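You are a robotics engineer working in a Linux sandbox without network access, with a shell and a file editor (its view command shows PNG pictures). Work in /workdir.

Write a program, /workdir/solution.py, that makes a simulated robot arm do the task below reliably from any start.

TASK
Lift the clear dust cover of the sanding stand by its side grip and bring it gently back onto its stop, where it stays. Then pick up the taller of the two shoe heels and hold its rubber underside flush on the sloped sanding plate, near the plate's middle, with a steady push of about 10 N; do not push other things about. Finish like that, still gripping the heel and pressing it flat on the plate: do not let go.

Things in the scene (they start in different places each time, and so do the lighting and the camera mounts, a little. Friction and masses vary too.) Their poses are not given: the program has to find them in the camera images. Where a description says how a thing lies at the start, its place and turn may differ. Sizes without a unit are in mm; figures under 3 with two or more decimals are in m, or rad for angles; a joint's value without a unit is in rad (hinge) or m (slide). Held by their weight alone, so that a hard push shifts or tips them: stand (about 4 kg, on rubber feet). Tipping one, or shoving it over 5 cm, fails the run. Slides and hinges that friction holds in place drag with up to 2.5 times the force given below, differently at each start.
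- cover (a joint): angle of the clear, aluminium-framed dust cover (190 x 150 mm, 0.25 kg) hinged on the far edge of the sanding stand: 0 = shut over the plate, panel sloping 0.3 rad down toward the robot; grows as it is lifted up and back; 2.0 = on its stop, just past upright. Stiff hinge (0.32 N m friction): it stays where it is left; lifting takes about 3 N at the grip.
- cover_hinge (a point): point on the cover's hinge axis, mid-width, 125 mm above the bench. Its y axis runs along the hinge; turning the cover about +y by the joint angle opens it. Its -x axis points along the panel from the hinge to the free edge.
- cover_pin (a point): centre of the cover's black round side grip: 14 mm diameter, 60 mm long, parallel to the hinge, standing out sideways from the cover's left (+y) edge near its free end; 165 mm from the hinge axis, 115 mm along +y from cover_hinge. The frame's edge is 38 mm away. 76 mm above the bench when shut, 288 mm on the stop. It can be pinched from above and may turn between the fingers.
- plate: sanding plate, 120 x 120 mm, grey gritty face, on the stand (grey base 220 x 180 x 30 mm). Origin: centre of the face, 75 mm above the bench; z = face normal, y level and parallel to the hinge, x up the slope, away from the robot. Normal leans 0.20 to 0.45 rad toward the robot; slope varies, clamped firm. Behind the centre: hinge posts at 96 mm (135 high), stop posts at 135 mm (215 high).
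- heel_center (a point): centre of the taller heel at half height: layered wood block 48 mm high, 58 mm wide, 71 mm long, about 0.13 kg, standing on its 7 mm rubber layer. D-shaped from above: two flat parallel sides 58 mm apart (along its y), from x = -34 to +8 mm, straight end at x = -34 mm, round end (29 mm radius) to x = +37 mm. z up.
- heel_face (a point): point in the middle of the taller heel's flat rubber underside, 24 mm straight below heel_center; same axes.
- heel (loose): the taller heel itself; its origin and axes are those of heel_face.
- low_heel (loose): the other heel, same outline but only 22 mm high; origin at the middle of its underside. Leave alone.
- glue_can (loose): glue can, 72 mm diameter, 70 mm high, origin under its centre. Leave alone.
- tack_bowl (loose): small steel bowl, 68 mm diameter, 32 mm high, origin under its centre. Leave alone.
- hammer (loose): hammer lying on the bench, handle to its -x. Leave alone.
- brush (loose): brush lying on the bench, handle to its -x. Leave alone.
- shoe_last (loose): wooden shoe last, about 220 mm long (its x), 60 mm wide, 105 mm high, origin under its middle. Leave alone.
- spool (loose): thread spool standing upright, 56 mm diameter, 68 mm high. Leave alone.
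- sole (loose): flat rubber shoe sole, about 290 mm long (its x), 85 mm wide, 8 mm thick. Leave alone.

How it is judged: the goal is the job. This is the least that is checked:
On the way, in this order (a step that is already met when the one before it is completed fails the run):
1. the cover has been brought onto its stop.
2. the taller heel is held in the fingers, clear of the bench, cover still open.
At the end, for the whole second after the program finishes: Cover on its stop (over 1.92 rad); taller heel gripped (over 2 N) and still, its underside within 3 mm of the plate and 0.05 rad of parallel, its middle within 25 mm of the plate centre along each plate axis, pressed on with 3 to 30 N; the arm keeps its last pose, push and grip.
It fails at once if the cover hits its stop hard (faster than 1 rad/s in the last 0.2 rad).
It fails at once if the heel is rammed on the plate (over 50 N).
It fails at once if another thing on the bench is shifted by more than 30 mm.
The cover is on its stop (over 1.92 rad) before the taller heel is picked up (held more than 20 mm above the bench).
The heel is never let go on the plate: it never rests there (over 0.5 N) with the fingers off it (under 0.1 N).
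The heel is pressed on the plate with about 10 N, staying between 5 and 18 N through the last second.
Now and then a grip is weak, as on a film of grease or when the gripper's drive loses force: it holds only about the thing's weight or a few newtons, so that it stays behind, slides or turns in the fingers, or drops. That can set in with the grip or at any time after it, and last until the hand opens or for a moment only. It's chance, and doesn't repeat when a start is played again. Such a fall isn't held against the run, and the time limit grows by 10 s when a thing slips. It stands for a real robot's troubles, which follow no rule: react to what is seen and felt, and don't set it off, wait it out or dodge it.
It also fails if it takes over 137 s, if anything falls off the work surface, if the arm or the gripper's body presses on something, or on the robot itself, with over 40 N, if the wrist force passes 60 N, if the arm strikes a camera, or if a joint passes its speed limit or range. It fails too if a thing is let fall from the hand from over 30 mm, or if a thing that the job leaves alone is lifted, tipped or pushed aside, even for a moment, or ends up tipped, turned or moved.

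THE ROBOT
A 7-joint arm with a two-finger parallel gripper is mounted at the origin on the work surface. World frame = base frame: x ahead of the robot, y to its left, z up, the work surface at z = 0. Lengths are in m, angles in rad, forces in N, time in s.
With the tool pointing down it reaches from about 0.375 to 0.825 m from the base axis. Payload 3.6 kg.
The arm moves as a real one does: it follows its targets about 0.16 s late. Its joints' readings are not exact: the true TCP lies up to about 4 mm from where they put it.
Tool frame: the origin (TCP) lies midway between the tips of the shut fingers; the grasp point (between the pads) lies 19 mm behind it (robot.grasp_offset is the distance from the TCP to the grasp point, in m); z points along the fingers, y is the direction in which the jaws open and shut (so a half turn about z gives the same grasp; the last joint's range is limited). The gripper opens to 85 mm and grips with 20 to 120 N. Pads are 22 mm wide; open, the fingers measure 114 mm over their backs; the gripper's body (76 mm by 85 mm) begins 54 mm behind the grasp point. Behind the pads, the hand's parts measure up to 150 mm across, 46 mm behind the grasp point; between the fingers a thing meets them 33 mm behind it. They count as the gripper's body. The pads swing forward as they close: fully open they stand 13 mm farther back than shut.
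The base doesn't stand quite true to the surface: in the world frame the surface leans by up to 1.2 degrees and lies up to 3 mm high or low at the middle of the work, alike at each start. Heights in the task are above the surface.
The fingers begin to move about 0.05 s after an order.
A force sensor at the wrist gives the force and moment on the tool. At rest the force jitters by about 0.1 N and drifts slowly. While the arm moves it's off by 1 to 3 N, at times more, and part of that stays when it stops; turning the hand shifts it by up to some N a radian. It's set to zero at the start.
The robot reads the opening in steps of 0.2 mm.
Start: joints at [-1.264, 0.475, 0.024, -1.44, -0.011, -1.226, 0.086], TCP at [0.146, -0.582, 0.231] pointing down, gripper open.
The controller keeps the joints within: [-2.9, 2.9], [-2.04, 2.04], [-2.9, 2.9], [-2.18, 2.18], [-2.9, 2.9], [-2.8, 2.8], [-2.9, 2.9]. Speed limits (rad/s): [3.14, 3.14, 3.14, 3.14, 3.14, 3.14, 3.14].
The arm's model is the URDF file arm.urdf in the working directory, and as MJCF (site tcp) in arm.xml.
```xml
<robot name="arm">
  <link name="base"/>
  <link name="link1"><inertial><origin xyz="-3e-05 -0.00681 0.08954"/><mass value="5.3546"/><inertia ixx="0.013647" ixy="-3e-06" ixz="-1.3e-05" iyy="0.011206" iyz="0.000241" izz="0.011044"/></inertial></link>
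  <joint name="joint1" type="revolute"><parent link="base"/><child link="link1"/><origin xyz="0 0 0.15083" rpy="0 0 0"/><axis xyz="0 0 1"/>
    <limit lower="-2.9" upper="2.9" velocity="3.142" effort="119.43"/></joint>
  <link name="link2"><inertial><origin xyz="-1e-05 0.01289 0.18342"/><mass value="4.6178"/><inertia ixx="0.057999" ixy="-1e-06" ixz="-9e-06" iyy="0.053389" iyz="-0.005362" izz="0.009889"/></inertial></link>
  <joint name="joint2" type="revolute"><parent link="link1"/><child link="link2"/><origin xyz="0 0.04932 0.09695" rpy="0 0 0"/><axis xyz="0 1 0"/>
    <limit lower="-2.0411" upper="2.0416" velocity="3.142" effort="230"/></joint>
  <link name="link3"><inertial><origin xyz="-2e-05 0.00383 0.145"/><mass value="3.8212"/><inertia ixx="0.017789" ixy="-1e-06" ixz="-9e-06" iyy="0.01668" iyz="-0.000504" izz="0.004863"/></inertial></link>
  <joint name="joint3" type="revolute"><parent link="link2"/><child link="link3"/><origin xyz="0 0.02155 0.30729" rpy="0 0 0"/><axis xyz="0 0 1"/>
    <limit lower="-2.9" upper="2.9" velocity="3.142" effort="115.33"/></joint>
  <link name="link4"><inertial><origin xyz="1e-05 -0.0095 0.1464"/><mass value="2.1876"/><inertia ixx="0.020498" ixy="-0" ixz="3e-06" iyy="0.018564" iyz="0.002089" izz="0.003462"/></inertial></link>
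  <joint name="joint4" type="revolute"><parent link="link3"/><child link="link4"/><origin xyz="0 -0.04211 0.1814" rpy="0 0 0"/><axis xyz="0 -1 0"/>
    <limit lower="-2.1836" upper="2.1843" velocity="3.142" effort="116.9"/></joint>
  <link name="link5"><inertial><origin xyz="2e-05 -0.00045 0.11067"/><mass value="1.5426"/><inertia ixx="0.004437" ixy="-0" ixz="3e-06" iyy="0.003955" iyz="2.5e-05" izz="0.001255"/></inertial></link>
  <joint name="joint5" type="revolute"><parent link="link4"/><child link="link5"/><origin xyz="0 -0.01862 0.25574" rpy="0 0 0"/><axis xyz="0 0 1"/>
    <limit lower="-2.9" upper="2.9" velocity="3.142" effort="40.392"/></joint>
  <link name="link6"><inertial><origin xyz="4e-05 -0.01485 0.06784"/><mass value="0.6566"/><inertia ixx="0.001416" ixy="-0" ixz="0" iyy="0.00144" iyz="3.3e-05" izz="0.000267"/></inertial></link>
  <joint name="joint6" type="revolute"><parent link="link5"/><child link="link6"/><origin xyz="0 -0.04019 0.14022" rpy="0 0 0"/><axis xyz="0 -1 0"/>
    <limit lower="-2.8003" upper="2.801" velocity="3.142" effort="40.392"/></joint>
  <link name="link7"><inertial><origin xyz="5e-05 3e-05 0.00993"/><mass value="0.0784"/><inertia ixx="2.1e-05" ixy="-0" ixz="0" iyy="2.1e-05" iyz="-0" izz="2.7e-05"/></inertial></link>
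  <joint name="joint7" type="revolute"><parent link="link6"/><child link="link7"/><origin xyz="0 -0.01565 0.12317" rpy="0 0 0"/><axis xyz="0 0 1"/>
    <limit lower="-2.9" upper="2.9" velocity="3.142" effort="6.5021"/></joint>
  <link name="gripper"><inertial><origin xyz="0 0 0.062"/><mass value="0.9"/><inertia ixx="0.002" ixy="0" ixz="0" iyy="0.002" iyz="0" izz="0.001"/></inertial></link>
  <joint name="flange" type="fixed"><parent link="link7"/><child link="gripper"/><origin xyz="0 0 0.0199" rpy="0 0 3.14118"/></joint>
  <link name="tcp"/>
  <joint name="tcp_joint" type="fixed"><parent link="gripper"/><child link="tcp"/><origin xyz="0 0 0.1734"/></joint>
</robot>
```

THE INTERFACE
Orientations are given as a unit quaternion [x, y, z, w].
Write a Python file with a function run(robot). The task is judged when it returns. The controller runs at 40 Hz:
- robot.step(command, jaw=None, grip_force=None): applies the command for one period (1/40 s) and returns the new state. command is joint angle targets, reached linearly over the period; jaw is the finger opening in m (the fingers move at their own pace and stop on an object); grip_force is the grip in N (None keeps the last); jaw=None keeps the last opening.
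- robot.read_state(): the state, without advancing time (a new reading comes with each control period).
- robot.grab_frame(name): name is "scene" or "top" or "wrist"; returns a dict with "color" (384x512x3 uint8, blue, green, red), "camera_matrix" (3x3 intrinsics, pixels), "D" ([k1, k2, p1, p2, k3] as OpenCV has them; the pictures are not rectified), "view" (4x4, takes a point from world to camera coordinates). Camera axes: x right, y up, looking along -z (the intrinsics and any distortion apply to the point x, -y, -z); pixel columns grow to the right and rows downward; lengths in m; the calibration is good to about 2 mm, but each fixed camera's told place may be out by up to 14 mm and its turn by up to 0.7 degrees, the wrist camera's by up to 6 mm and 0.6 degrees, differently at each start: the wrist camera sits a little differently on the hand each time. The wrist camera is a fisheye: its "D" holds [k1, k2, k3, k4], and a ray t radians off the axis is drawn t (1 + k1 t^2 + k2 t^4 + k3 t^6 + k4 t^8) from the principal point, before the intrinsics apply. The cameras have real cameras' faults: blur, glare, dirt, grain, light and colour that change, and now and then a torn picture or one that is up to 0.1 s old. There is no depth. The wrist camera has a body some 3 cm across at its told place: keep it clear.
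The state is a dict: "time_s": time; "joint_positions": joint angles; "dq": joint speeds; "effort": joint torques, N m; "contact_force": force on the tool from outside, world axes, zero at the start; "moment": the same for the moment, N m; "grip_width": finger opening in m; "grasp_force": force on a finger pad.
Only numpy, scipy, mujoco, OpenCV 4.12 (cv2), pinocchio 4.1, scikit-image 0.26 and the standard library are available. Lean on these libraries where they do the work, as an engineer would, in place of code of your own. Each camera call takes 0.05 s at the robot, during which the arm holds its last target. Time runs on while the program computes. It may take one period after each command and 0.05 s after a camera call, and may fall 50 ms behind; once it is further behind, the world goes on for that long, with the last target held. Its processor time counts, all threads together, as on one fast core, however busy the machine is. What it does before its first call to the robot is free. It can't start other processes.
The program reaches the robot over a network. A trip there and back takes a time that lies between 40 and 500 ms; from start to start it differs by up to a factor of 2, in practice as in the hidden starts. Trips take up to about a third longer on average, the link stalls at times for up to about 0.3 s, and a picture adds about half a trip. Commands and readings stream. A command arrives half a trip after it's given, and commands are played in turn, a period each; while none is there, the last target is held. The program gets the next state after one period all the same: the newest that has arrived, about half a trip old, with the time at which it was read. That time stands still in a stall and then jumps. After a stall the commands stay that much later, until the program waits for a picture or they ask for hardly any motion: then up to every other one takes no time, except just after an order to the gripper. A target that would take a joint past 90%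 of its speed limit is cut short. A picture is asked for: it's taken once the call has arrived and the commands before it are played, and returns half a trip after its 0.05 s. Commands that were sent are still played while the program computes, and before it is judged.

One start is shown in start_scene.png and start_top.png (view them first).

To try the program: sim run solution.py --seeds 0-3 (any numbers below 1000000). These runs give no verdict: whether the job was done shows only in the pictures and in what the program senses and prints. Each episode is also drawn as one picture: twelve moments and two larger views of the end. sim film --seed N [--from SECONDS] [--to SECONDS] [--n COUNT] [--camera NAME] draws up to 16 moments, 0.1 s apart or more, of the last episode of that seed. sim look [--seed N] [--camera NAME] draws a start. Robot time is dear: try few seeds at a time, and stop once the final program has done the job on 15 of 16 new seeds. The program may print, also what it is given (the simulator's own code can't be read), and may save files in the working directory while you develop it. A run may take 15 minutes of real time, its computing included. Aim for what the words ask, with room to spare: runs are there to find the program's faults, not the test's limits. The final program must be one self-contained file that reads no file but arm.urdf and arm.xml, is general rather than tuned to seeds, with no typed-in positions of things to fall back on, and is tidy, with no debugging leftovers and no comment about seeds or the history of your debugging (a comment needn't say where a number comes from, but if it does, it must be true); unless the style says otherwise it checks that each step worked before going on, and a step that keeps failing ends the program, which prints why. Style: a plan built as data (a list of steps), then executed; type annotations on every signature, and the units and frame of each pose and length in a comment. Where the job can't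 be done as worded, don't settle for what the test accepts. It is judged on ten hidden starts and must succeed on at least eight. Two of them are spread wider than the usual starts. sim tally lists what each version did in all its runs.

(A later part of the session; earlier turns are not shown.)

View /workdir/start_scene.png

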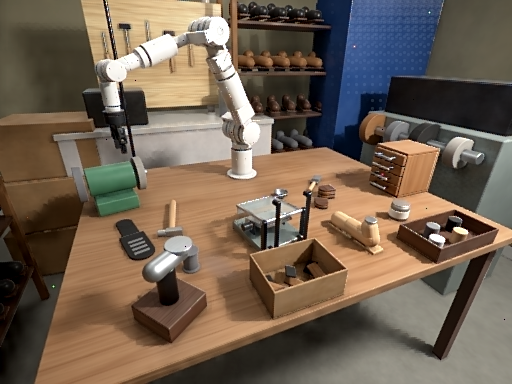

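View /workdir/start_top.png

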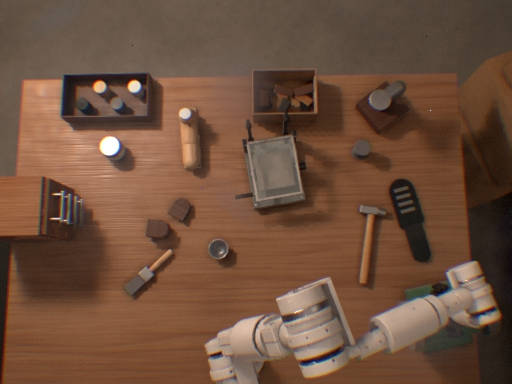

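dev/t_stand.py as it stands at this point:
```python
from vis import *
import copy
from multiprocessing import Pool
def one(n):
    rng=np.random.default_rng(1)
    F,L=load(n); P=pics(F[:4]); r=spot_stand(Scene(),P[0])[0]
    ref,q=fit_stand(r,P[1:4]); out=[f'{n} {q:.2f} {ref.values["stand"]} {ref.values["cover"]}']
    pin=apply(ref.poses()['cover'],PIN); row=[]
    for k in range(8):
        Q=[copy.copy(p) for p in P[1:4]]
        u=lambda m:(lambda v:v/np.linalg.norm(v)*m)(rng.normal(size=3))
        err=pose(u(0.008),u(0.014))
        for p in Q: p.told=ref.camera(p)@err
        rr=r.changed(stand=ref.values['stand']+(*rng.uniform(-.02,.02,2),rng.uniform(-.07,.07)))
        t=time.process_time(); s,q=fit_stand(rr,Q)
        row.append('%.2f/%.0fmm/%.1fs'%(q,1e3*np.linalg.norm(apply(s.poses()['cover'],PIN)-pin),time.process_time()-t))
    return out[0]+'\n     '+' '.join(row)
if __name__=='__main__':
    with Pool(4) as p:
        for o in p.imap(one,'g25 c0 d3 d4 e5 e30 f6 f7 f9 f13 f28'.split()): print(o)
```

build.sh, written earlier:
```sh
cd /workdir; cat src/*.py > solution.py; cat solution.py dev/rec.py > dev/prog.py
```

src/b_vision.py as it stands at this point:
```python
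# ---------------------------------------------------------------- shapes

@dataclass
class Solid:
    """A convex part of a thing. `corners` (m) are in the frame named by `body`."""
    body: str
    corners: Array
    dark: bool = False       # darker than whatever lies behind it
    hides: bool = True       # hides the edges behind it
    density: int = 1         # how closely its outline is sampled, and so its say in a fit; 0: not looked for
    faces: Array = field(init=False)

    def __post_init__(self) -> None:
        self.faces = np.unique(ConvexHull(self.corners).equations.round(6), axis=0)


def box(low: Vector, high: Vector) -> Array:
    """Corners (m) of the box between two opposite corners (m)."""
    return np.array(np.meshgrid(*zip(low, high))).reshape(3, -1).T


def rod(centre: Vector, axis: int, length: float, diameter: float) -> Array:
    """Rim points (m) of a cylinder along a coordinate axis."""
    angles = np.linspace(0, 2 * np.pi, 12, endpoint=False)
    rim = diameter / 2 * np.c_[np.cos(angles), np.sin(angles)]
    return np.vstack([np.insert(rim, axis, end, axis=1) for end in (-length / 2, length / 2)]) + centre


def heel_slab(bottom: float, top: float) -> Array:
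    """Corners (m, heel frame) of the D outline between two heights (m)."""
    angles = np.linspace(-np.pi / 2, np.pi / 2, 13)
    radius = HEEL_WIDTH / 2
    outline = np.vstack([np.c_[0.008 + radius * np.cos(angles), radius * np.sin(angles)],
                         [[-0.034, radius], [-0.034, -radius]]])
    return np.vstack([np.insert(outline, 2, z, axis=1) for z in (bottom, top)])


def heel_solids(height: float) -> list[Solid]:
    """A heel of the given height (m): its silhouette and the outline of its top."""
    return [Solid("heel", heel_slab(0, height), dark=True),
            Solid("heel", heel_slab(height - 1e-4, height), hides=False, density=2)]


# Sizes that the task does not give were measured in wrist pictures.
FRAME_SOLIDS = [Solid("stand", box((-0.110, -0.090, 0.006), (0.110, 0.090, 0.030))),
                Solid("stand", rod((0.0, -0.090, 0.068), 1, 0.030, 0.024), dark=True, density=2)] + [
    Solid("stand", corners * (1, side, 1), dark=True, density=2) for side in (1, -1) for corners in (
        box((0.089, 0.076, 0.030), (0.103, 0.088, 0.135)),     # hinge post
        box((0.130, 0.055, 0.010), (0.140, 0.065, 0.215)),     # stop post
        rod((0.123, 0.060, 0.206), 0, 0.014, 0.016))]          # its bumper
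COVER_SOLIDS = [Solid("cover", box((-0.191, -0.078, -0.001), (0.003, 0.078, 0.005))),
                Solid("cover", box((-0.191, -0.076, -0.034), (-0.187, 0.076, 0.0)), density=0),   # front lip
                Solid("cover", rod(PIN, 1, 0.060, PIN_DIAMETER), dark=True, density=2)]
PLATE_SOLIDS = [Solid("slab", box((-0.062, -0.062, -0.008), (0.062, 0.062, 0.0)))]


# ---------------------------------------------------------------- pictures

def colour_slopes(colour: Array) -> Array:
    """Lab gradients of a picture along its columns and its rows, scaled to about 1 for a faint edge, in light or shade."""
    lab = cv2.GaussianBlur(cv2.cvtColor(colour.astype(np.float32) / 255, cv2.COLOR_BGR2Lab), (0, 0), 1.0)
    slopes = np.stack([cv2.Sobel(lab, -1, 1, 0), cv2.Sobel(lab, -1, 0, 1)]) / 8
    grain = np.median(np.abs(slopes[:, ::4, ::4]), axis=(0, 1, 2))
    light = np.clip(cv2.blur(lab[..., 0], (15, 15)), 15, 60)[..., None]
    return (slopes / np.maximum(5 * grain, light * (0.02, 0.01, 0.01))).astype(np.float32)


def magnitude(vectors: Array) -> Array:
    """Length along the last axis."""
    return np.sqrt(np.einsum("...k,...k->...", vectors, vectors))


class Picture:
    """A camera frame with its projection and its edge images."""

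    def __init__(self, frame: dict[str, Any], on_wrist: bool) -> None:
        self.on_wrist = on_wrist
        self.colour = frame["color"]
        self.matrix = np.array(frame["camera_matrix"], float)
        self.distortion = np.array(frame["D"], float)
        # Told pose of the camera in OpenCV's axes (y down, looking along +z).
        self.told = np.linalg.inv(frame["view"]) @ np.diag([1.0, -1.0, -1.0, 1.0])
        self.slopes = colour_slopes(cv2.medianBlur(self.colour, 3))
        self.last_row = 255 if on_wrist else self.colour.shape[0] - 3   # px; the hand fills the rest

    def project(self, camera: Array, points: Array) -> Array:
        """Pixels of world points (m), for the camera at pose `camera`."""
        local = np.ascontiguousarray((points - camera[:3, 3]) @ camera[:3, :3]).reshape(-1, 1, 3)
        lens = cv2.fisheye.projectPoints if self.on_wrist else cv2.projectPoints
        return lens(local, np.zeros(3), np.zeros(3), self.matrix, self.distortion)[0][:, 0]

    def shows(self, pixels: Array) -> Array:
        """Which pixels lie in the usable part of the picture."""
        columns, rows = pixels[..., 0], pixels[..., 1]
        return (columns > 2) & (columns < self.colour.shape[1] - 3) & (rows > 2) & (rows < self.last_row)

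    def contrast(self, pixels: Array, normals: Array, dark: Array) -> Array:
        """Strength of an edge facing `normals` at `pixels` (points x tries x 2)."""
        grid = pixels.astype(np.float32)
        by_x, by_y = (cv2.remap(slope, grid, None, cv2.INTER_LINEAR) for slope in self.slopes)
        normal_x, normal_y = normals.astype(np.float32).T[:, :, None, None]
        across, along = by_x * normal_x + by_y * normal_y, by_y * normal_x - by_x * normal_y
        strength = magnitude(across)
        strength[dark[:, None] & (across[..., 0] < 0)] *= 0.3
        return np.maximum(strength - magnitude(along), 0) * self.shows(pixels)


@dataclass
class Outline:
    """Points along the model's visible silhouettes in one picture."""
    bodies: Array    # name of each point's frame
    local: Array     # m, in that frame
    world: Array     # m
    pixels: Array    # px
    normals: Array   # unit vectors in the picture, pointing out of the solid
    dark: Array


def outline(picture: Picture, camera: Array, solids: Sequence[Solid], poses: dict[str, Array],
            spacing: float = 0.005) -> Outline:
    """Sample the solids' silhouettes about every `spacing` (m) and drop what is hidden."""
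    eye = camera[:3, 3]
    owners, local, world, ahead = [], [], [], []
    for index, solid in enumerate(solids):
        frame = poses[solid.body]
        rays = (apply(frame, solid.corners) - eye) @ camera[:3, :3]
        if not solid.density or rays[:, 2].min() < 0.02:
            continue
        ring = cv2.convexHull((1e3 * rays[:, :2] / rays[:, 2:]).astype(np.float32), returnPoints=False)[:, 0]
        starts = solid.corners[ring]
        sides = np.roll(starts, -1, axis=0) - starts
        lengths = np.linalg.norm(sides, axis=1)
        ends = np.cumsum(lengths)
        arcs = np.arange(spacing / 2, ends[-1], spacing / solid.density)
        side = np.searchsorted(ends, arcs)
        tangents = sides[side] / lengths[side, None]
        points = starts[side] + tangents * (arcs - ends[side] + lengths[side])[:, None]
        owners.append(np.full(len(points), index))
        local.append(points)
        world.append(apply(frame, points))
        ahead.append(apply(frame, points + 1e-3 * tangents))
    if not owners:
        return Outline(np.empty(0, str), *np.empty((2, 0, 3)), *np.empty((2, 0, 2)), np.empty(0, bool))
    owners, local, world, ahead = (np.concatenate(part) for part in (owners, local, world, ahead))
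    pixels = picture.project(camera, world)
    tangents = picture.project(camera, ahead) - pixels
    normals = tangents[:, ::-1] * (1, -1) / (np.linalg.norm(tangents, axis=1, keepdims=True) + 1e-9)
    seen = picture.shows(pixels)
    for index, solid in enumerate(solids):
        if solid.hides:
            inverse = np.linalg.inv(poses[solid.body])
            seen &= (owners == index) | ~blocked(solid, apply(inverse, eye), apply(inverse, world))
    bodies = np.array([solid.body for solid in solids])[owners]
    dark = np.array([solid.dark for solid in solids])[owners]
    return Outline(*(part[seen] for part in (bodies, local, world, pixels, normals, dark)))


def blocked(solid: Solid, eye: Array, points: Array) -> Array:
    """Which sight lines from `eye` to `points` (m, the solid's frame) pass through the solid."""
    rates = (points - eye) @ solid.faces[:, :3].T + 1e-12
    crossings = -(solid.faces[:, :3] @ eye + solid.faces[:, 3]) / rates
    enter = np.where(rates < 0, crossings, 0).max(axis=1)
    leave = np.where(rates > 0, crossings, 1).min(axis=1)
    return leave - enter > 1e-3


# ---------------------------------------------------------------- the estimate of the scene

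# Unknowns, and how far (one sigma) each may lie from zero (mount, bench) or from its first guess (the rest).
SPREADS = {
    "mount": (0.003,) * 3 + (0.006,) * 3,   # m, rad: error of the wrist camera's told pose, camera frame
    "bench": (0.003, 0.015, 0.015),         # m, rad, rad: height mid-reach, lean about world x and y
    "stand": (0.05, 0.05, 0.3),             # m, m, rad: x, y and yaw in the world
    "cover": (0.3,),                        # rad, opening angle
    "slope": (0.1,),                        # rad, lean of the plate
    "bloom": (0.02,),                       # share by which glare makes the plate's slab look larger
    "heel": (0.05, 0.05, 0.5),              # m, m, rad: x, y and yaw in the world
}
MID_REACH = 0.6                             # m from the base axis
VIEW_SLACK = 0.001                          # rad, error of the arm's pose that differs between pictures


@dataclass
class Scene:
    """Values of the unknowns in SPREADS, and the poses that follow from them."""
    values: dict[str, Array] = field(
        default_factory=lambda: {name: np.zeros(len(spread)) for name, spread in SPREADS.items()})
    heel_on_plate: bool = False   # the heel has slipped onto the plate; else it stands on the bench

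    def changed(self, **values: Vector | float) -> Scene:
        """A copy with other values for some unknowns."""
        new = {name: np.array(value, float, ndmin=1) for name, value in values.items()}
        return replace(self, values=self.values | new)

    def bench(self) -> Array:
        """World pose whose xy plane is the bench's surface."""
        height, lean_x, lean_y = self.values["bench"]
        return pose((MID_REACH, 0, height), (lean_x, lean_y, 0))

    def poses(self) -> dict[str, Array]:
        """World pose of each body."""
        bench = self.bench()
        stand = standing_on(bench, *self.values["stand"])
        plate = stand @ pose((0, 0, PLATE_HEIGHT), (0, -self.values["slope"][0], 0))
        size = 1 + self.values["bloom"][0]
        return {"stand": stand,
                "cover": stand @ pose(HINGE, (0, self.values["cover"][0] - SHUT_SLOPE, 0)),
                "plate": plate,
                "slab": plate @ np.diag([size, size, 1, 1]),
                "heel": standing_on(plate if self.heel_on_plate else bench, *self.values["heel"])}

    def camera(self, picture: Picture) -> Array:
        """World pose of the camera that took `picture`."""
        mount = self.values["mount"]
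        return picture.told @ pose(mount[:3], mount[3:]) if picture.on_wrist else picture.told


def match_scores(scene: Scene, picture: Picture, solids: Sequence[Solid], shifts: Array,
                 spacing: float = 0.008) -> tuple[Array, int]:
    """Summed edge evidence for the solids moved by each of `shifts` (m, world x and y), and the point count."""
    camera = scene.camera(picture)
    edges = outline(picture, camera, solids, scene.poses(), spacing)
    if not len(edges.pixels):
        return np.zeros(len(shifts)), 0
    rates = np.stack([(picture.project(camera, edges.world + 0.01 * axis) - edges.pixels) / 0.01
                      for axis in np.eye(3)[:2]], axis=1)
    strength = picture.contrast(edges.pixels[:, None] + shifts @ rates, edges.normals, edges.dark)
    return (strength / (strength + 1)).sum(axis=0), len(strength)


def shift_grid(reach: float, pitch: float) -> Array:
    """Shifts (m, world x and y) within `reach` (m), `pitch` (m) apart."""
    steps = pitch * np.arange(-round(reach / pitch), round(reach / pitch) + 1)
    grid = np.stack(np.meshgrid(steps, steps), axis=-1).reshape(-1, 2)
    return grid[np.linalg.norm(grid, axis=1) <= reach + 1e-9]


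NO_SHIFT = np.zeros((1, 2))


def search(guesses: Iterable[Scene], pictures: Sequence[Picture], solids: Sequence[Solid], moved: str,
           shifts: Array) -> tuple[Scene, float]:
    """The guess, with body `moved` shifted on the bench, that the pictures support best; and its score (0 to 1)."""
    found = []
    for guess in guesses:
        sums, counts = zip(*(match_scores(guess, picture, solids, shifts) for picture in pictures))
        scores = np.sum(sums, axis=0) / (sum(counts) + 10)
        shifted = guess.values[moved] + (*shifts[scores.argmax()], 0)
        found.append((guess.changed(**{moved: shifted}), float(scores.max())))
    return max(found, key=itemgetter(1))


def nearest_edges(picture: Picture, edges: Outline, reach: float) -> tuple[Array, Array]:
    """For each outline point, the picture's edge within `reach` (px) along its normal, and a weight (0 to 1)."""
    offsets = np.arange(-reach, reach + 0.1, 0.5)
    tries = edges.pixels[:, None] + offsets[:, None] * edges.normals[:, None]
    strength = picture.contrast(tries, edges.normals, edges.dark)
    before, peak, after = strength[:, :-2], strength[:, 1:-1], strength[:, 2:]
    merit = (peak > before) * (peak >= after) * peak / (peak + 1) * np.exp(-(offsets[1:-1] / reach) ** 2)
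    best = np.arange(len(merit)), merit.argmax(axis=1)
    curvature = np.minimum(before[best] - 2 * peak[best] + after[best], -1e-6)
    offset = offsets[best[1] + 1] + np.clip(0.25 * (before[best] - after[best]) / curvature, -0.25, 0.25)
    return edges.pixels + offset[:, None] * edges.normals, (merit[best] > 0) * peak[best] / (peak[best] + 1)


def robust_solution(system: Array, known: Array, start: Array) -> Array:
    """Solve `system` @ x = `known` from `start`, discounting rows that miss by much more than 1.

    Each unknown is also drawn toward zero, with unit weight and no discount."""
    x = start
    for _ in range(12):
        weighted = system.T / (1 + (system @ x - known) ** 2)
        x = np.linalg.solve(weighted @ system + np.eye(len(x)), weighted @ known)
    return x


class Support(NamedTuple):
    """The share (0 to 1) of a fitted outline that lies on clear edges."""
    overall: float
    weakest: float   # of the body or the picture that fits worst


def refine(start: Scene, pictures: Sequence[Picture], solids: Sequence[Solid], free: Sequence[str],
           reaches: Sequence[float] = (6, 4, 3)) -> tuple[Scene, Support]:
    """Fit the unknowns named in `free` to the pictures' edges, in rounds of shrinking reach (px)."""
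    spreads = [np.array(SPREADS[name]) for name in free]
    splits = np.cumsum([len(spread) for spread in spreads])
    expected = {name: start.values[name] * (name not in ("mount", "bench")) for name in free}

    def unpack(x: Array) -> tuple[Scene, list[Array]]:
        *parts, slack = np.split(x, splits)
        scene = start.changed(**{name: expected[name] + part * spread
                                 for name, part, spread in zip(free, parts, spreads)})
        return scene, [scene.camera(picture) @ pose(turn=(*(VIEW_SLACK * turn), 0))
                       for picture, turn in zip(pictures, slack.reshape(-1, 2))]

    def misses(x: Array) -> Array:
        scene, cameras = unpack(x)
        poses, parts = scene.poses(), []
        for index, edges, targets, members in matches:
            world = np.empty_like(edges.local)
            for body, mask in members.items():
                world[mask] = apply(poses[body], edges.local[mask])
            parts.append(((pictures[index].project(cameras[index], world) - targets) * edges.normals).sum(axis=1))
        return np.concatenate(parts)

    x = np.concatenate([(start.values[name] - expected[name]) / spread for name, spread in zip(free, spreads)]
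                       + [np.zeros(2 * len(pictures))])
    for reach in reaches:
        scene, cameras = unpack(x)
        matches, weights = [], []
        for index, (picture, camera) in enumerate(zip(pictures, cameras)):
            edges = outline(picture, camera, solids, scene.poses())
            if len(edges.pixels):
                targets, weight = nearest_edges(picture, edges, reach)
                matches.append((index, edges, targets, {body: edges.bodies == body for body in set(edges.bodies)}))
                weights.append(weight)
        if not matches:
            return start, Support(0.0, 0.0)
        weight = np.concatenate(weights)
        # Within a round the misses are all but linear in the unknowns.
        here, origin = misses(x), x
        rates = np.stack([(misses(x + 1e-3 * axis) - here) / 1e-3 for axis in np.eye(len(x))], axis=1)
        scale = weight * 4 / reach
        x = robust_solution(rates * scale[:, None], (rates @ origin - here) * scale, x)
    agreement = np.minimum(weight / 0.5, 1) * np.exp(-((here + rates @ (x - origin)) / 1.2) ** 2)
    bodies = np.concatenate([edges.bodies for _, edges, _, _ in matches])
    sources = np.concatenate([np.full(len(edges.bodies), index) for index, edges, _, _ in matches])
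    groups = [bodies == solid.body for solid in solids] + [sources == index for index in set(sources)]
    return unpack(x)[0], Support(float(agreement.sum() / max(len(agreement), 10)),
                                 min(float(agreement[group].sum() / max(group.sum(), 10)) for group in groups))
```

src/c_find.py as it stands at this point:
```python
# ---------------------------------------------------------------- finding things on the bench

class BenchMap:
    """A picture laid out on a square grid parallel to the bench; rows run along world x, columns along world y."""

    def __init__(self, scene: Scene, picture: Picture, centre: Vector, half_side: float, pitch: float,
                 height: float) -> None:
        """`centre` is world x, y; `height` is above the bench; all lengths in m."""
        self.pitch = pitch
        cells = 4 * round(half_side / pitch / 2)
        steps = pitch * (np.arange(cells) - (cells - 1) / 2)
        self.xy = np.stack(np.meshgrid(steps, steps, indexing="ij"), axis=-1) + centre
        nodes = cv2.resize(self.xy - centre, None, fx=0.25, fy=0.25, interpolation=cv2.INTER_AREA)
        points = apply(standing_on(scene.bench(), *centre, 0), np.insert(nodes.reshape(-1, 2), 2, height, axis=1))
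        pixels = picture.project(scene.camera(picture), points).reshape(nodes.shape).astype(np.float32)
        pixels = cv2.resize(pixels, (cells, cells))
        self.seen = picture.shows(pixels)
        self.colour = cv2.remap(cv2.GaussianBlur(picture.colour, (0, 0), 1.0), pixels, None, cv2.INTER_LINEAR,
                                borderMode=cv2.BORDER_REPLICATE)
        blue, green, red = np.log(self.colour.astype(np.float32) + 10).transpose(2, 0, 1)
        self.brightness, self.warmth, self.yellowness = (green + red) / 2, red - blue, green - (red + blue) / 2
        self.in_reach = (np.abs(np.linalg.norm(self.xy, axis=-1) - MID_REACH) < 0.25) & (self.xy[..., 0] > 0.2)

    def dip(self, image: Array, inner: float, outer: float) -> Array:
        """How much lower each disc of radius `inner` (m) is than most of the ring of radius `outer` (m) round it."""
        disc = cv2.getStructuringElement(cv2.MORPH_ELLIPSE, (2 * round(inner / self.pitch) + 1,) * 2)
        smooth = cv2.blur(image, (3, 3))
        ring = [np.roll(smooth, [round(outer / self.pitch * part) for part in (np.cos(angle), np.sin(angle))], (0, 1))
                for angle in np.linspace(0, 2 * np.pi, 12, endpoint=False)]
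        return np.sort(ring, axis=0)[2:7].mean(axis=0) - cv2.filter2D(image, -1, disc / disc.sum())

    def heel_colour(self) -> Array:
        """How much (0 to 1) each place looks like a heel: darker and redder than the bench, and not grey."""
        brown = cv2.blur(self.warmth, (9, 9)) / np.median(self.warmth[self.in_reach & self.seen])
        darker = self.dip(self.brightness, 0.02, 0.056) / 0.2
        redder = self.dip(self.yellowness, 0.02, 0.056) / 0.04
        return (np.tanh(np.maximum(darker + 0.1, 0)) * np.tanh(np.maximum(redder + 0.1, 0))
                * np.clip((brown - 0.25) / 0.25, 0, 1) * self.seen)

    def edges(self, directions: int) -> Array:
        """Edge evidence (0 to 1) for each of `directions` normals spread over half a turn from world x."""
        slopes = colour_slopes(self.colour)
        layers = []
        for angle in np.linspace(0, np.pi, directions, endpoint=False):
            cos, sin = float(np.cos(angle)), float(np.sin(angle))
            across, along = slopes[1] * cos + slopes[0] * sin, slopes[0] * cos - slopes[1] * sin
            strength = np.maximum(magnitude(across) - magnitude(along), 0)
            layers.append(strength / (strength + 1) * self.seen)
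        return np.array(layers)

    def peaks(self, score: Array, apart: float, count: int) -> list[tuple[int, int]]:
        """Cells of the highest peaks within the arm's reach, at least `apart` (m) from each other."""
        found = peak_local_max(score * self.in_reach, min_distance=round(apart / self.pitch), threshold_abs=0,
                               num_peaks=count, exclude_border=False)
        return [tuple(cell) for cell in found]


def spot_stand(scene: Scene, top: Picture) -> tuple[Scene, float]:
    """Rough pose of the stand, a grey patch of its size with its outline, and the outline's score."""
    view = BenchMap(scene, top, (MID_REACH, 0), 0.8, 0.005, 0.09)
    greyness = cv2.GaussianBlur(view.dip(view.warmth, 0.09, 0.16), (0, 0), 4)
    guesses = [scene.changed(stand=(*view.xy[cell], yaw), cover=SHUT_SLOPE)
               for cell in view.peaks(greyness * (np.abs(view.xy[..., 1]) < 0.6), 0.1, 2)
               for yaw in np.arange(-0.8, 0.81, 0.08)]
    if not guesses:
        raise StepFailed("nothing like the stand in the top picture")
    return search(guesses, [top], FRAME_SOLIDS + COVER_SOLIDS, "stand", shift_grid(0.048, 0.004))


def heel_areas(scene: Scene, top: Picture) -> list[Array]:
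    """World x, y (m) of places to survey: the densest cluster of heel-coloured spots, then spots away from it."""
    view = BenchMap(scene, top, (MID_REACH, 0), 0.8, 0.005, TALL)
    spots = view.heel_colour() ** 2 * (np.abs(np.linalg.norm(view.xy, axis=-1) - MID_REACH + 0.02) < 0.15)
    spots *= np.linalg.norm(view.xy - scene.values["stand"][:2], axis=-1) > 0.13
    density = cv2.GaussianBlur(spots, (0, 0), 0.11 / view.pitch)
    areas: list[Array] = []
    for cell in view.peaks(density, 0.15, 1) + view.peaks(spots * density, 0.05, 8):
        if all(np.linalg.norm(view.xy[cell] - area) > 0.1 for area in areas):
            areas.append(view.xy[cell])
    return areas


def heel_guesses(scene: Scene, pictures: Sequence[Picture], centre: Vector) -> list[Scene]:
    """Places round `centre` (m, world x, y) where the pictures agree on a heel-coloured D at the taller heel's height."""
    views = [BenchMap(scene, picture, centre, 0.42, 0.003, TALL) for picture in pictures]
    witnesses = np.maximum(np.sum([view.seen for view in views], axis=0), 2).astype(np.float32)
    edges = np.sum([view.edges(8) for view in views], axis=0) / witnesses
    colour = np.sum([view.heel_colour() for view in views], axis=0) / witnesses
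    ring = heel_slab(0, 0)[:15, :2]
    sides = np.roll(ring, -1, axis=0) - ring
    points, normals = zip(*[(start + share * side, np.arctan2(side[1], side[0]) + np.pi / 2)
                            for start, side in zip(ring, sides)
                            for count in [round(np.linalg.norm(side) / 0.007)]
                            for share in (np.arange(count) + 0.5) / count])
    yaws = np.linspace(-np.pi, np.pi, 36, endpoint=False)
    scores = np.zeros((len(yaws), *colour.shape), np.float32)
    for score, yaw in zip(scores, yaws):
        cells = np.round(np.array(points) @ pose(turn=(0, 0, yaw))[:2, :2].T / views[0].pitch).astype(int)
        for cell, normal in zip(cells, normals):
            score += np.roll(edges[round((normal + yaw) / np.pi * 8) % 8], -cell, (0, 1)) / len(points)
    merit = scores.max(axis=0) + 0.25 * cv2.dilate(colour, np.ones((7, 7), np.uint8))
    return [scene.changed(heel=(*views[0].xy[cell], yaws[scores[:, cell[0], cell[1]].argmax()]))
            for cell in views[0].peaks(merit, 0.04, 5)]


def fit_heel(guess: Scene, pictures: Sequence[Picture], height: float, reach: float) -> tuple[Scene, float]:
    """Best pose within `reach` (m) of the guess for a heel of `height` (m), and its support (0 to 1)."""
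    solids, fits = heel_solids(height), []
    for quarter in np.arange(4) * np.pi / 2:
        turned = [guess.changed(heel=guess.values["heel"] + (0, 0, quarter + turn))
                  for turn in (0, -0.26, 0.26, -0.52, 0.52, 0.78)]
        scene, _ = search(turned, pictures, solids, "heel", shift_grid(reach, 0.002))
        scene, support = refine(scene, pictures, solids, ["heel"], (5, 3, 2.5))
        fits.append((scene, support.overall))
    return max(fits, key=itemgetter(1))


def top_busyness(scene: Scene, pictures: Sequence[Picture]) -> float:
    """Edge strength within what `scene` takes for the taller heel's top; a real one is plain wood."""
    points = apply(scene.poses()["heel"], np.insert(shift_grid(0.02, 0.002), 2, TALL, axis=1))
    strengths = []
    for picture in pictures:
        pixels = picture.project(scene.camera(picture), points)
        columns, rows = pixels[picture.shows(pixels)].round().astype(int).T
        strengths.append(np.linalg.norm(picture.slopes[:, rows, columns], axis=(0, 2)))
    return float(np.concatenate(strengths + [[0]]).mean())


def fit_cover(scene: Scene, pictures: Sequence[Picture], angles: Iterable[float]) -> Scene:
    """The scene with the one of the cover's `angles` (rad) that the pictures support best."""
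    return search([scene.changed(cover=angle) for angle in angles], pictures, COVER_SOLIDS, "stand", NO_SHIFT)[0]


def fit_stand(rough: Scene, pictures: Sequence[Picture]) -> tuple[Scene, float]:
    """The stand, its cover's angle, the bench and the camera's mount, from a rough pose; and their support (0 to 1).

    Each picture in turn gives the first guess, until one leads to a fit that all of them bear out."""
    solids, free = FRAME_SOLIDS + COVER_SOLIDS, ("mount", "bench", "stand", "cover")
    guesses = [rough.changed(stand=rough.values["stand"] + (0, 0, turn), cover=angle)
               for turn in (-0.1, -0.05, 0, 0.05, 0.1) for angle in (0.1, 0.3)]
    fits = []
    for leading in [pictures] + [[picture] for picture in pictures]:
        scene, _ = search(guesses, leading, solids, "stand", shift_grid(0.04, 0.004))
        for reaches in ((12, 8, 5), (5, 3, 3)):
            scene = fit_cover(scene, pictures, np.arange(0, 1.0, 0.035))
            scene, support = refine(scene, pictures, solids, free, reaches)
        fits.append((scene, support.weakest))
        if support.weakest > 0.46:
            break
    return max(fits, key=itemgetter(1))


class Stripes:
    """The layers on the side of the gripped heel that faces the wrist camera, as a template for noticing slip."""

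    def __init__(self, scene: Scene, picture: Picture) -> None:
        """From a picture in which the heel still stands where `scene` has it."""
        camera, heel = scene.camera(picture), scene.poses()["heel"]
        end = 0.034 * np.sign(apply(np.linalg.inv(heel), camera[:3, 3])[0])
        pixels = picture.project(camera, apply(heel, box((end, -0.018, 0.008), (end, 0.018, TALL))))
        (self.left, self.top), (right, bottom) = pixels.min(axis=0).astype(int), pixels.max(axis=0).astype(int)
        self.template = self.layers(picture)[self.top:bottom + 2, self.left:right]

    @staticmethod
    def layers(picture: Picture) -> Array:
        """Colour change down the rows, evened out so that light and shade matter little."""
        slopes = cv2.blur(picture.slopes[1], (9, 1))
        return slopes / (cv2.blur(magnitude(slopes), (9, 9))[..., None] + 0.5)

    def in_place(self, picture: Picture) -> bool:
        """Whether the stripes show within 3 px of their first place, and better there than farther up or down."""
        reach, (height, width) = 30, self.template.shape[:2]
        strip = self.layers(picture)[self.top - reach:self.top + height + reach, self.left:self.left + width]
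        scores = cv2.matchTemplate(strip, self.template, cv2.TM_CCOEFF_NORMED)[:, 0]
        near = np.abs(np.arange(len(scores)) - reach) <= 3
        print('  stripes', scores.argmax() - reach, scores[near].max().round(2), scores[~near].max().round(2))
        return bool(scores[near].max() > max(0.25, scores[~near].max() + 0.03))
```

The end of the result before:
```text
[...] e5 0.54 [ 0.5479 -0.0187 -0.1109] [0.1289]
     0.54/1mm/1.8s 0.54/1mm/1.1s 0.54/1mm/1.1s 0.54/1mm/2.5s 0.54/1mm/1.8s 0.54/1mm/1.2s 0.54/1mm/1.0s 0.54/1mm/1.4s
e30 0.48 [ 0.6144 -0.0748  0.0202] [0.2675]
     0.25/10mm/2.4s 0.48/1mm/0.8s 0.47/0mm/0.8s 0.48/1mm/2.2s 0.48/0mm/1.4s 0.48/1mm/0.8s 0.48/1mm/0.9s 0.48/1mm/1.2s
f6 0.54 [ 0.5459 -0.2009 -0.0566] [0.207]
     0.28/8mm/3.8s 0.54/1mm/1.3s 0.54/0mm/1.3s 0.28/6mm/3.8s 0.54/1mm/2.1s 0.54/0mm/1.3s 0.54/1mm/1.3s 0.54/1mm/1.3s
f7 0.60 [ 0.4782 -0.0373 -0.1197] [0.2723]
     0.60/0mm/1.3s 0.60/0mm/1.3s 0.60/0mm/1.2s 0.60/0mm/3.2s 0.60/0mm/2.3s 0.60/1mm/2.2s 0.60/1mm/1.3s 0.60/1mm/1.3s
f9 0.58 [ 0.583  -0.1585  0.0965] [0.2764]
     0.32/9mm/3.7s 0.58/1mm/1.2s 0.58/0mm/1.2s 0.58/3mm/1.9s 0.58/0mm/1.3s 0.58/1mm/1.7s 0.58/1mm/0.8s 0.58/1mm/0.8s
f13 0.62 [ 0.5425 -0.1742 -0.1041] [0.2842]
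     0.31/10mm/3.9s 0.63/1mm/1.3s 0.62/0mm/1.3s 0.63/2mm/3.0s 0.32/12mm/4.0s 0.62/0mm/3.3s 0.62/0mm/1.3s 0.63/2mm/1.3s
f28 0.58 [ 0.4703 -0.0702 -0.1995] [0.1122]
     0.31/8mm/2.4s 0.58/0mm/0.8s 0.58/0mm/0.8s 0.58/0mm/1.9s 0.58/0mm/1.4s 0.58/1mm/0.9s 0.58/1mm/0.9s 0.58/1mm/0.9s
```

```bash
cd /workdir && python3 - <<'E'
p='src/b_vision.py'; s=open(p).read()
old=s[s.index('def robust_solution'):s.index('class Support')]
new='''def robust_solution(system: Array, known: Array, start: Array | None) -> Array:
    """Solve `system` @ x = `known`, discounting rows that miss by much more than 1, beginning at `start` if given.

    Each unknown is also drawn toward zero, with unit weight and no discount."""
    x = start
    for _ in range(12):
        weighted = system.T if x is None else system.T / (1 + (system @ x - known) ** 2)
        x = np.linalg.solve(weighted @ system + np.eye(system.shape[1]), weighted @ known)
    return x


'''
s=s.replace(old,new)
s=s.replace('''           reaches: Sequence[float] = (6, 4, 3)) -> tuple[Scene, Support]:
    """Fit the unknowns named in `free` to the pictures' edges, in rounds of shrinking reach (px)."""''','''           reaches: Sequence[float], aligned: Sequence[Scene] = ()) -> tuple[Scene, Support]:
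    """Fit the unknowns named in `free` to the pictures' edges, in rounds of shrinking reach (px).

    If `aligned` gives a scene for each picture, the first round looks for that picture's edges where it has them."""''')
s=s.replace('''            edges = outline(picture, camera, solids, scene.poses())
            if len(edges.pixels):
                targets''','''            if aligned:
                scene, camera = aligned[index], aligned[index].camera(picture)
            edges = outline(picture, camera, solids, scene.poses())
            if len(edges.pixels):
                targets''')
s=s.replace('''(rates @ origin - here) * scale, x)
''','''(rates @ origin - here) * scale, None if aligned else x)
        aligned = ()
''')
open(p,'w').write(s)
p='src/c_find.py'; s=open(p).read()
old=s[s.index('def fit_stand'):s.index('class Stripes')]
new='''def align_stand(rough: Scene, picture: Picture, angles: Sequence[float]) -> Scene:
    """The stand near its rough pose, and its cover at one of `angles` (rad), as a single picture has them."""
    guesses = [rough.changed(stand=rough.values["stand"] + (0, 0, turn)) for turn in (-0.1, -0.05, 0, 0.05, 0.1)]
    scene, _ = search(guesses, [picture], STAND_SOLIDS, "stand", shift_grid(0.044, 0.004))
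    for reaches in ((8, 5), (5, 3)):
        scene, _ = refine(fit_cover(scene, [picture], angles), [picture], STAND_SOLIDS, ("stand", "cover"), reaches)
    return scene


def fit_stand(rough: Scene, pictures: Sequence[Picture]) -> tuple[Scene, float]:
    """The stand, its cover's angle, the bench and the camera's mount, from a rough pose; and their support (0 to 1)."""
    free, angles = ("mount", "bench", "stand", "cover"), np.arange(0, 1.0, 0.04)
    aligned = [align_stand(rough, picture, angles) for picture in pictures]
    scene, _ = refine(aligned[0], pictures, STAND_SOLIDS, free, (4, 7, 5), aligned)
    scene, support = refine(fit_cover(scene, pictures, angles), pictures, STAND_SOLIDS, free, (5, 3, 3))
    return scene, support.weakest


'''
s=s.replace(old,new).replace('FRAME_SOLIDS + COVER_SOLIDS','STAND_SOLIDS').replace('cover=SHUT_SLOPE)','cover=0.2)')
open(p,'w').write(s)
p='src/a_head.py'; s=open(p).read(); open(p,'w').write(s)
import glob
for p in glob.glob('src/*.py'):
    s=open(p).read()
    s=s.replace('FRAME_SOLIDS + COVER_SOLIDS','STAND_SOLIDS')
    s=s.replace('PLATE_SOLIDS = [','STAND_SOLIDS = FRAME_SOLIDS + COVER_SOLIDS\nPLATE_SOLIDS = [')
    open(p,'w').write(s)
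E
sh dev/build.sh; python3 dev/t_stand.py; cat dev/t_top.py
```

```text
g25 0.55 [ 0.5501 -0.3123 -0.0519] [0.0589]
     0.55/1mm/1.4s 0.55/1mm/1.4s 0.55/1mm/1.4s 0.55/1mm/1.3s 0.55/1mm/1.2s 0.55/1mm/1.2s 0.55/1mm/1.2s 0.55/2mm/1.2s
c0 0.58 [ 0.5507 -0.118  -0.2022] [0.2959]
     0.58/0mm/1.3s 0.58/1mm/1.3s 0.58/1mm/1.2s 0.58/1mm/1.2s 0.58/0mm/1.2s 0.58/1mm/1.3s 0.58/0mm/1.2s 0.58/2mm/1.3s
d3 0.59 [ 0.5294 -0.2781  0.0189] [0.1347]
     0.59/0mm/1.3s 0.59/0mm/1.3s 0.59/0mm/1.2s 0.59/0mm/1.0s 0.59/0mm/1.0s 0.59/0mm/0.8s 0.59/1mm/0.8s 0.59/1mm/1.0s
d4 0.59 [ 0.55   -0.1026 -0.1836] [0.1176]
     0.59/1mm/1.2s 0.59/0mm/1.2s 0.59/1mm/1.2s 0.59/1mm/1.2s 0.59/1mm/1.3s 0.59/1mm/1.4s 0.59/1mm/1.4s 0.59/1mm/1.4s
e5 0.54 [ 0.5478 -0.0187 -0.1108] [0.1289]
     0.54/1mm/0.8s 0.54/1mm/0.8s 0.54/1mm/0.8s 0.54/1mm/0.8s 0.54/1mm/0.8s 0.54/1mm/1.0s 0.54/1mm/1.3s 0.54/1mm/1.3s
e30 0.48 [ 0.6144 -0.0749  0.0202] [0.2673]
     0.48/1mm/1.2s 0.48/1mm/1.2s 0.47/0mm/1.4s 0.48/0mm/1.3s 0.48/0mm/1.3s 0.48/1mm/1.3s 0.48/1mm/1.3s 0.48/1mm/1.3s
f6 0.54 [ 0.5459 -0.2009 -0.0567] [0.207]
     0.54/0mm/1.2s 0.54/1mm/1.3s 0.54/1mm/1.3s 0.54/0mm/1.4s 0.54/1mm/1.3s 0.54/0mm/1.3s 0.54/1mm/1.3s 0.54/1mm/1.3s
f7 0.60 [ 0.4782 -0.0373 -0.1197] [0.2723]
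     0.60/0mm/1.2s 0.60/0mm/1.3s 0.60/0mm/0.8s 0.60/0mm/0.7s 0.60/0mm/0.7s 0.60/1mm/0.7s 0.60/1mm/0.7s 0.60/1mm/0.7s
f9 0.58 [ 0.583  -0.1585  0.0964] [0.2765]
     0.58/0mm/1.3s 0.58/1mm/1.3s 0.58/0mm/0.8s 0.58/0mm/0.7s 0.58/0mm/0.8s 0.58/1mm/0.8s 0.58/1mm/0.7s 0.58/1mm/1.1s
f13 0.62 [ 0.5425 -0.1742 -0.1041] [0.2843]
     0.62/0mm/0.7s 0.62/1mm/1.1s 0.62/0mm/1.3s 0.63/2mm/1.2s 0.62/0mm/1.1s 0.62/0mm/1.2s 0.62/0mm/1.2s 0.63/2mm/1.1s
f28 0.58 [ 0.4703 -0.0702 -0.1995] [0.1122]
     0.58/0mm/1.2s 0.58/0mm/1.2s 0.58/0mm/1.2s 0.58/0mm/1.2s 0.58/0mm/1.3s 0.58/1mm/1.3s 0.58/1mm/1.2s 0.58/1mm/1.4s
from vis import *
f=dict(pickle.load(open('dev/c1.pkl','rb'))[0][0]); ims=[]
for i in range(42):
    f['color']=cv2.imread(f'dev/tops/{i}.png'); p=Picture(f,False)
    t=time.time(); s,q=spot_stand(Scene(),p); t1=time.time(); H=heel_areas(s,p); print(i,s.values['stand'],round(q,2),np.array(H).ravel(),round(t1-t,2),round(time.time()-t1,2))
```

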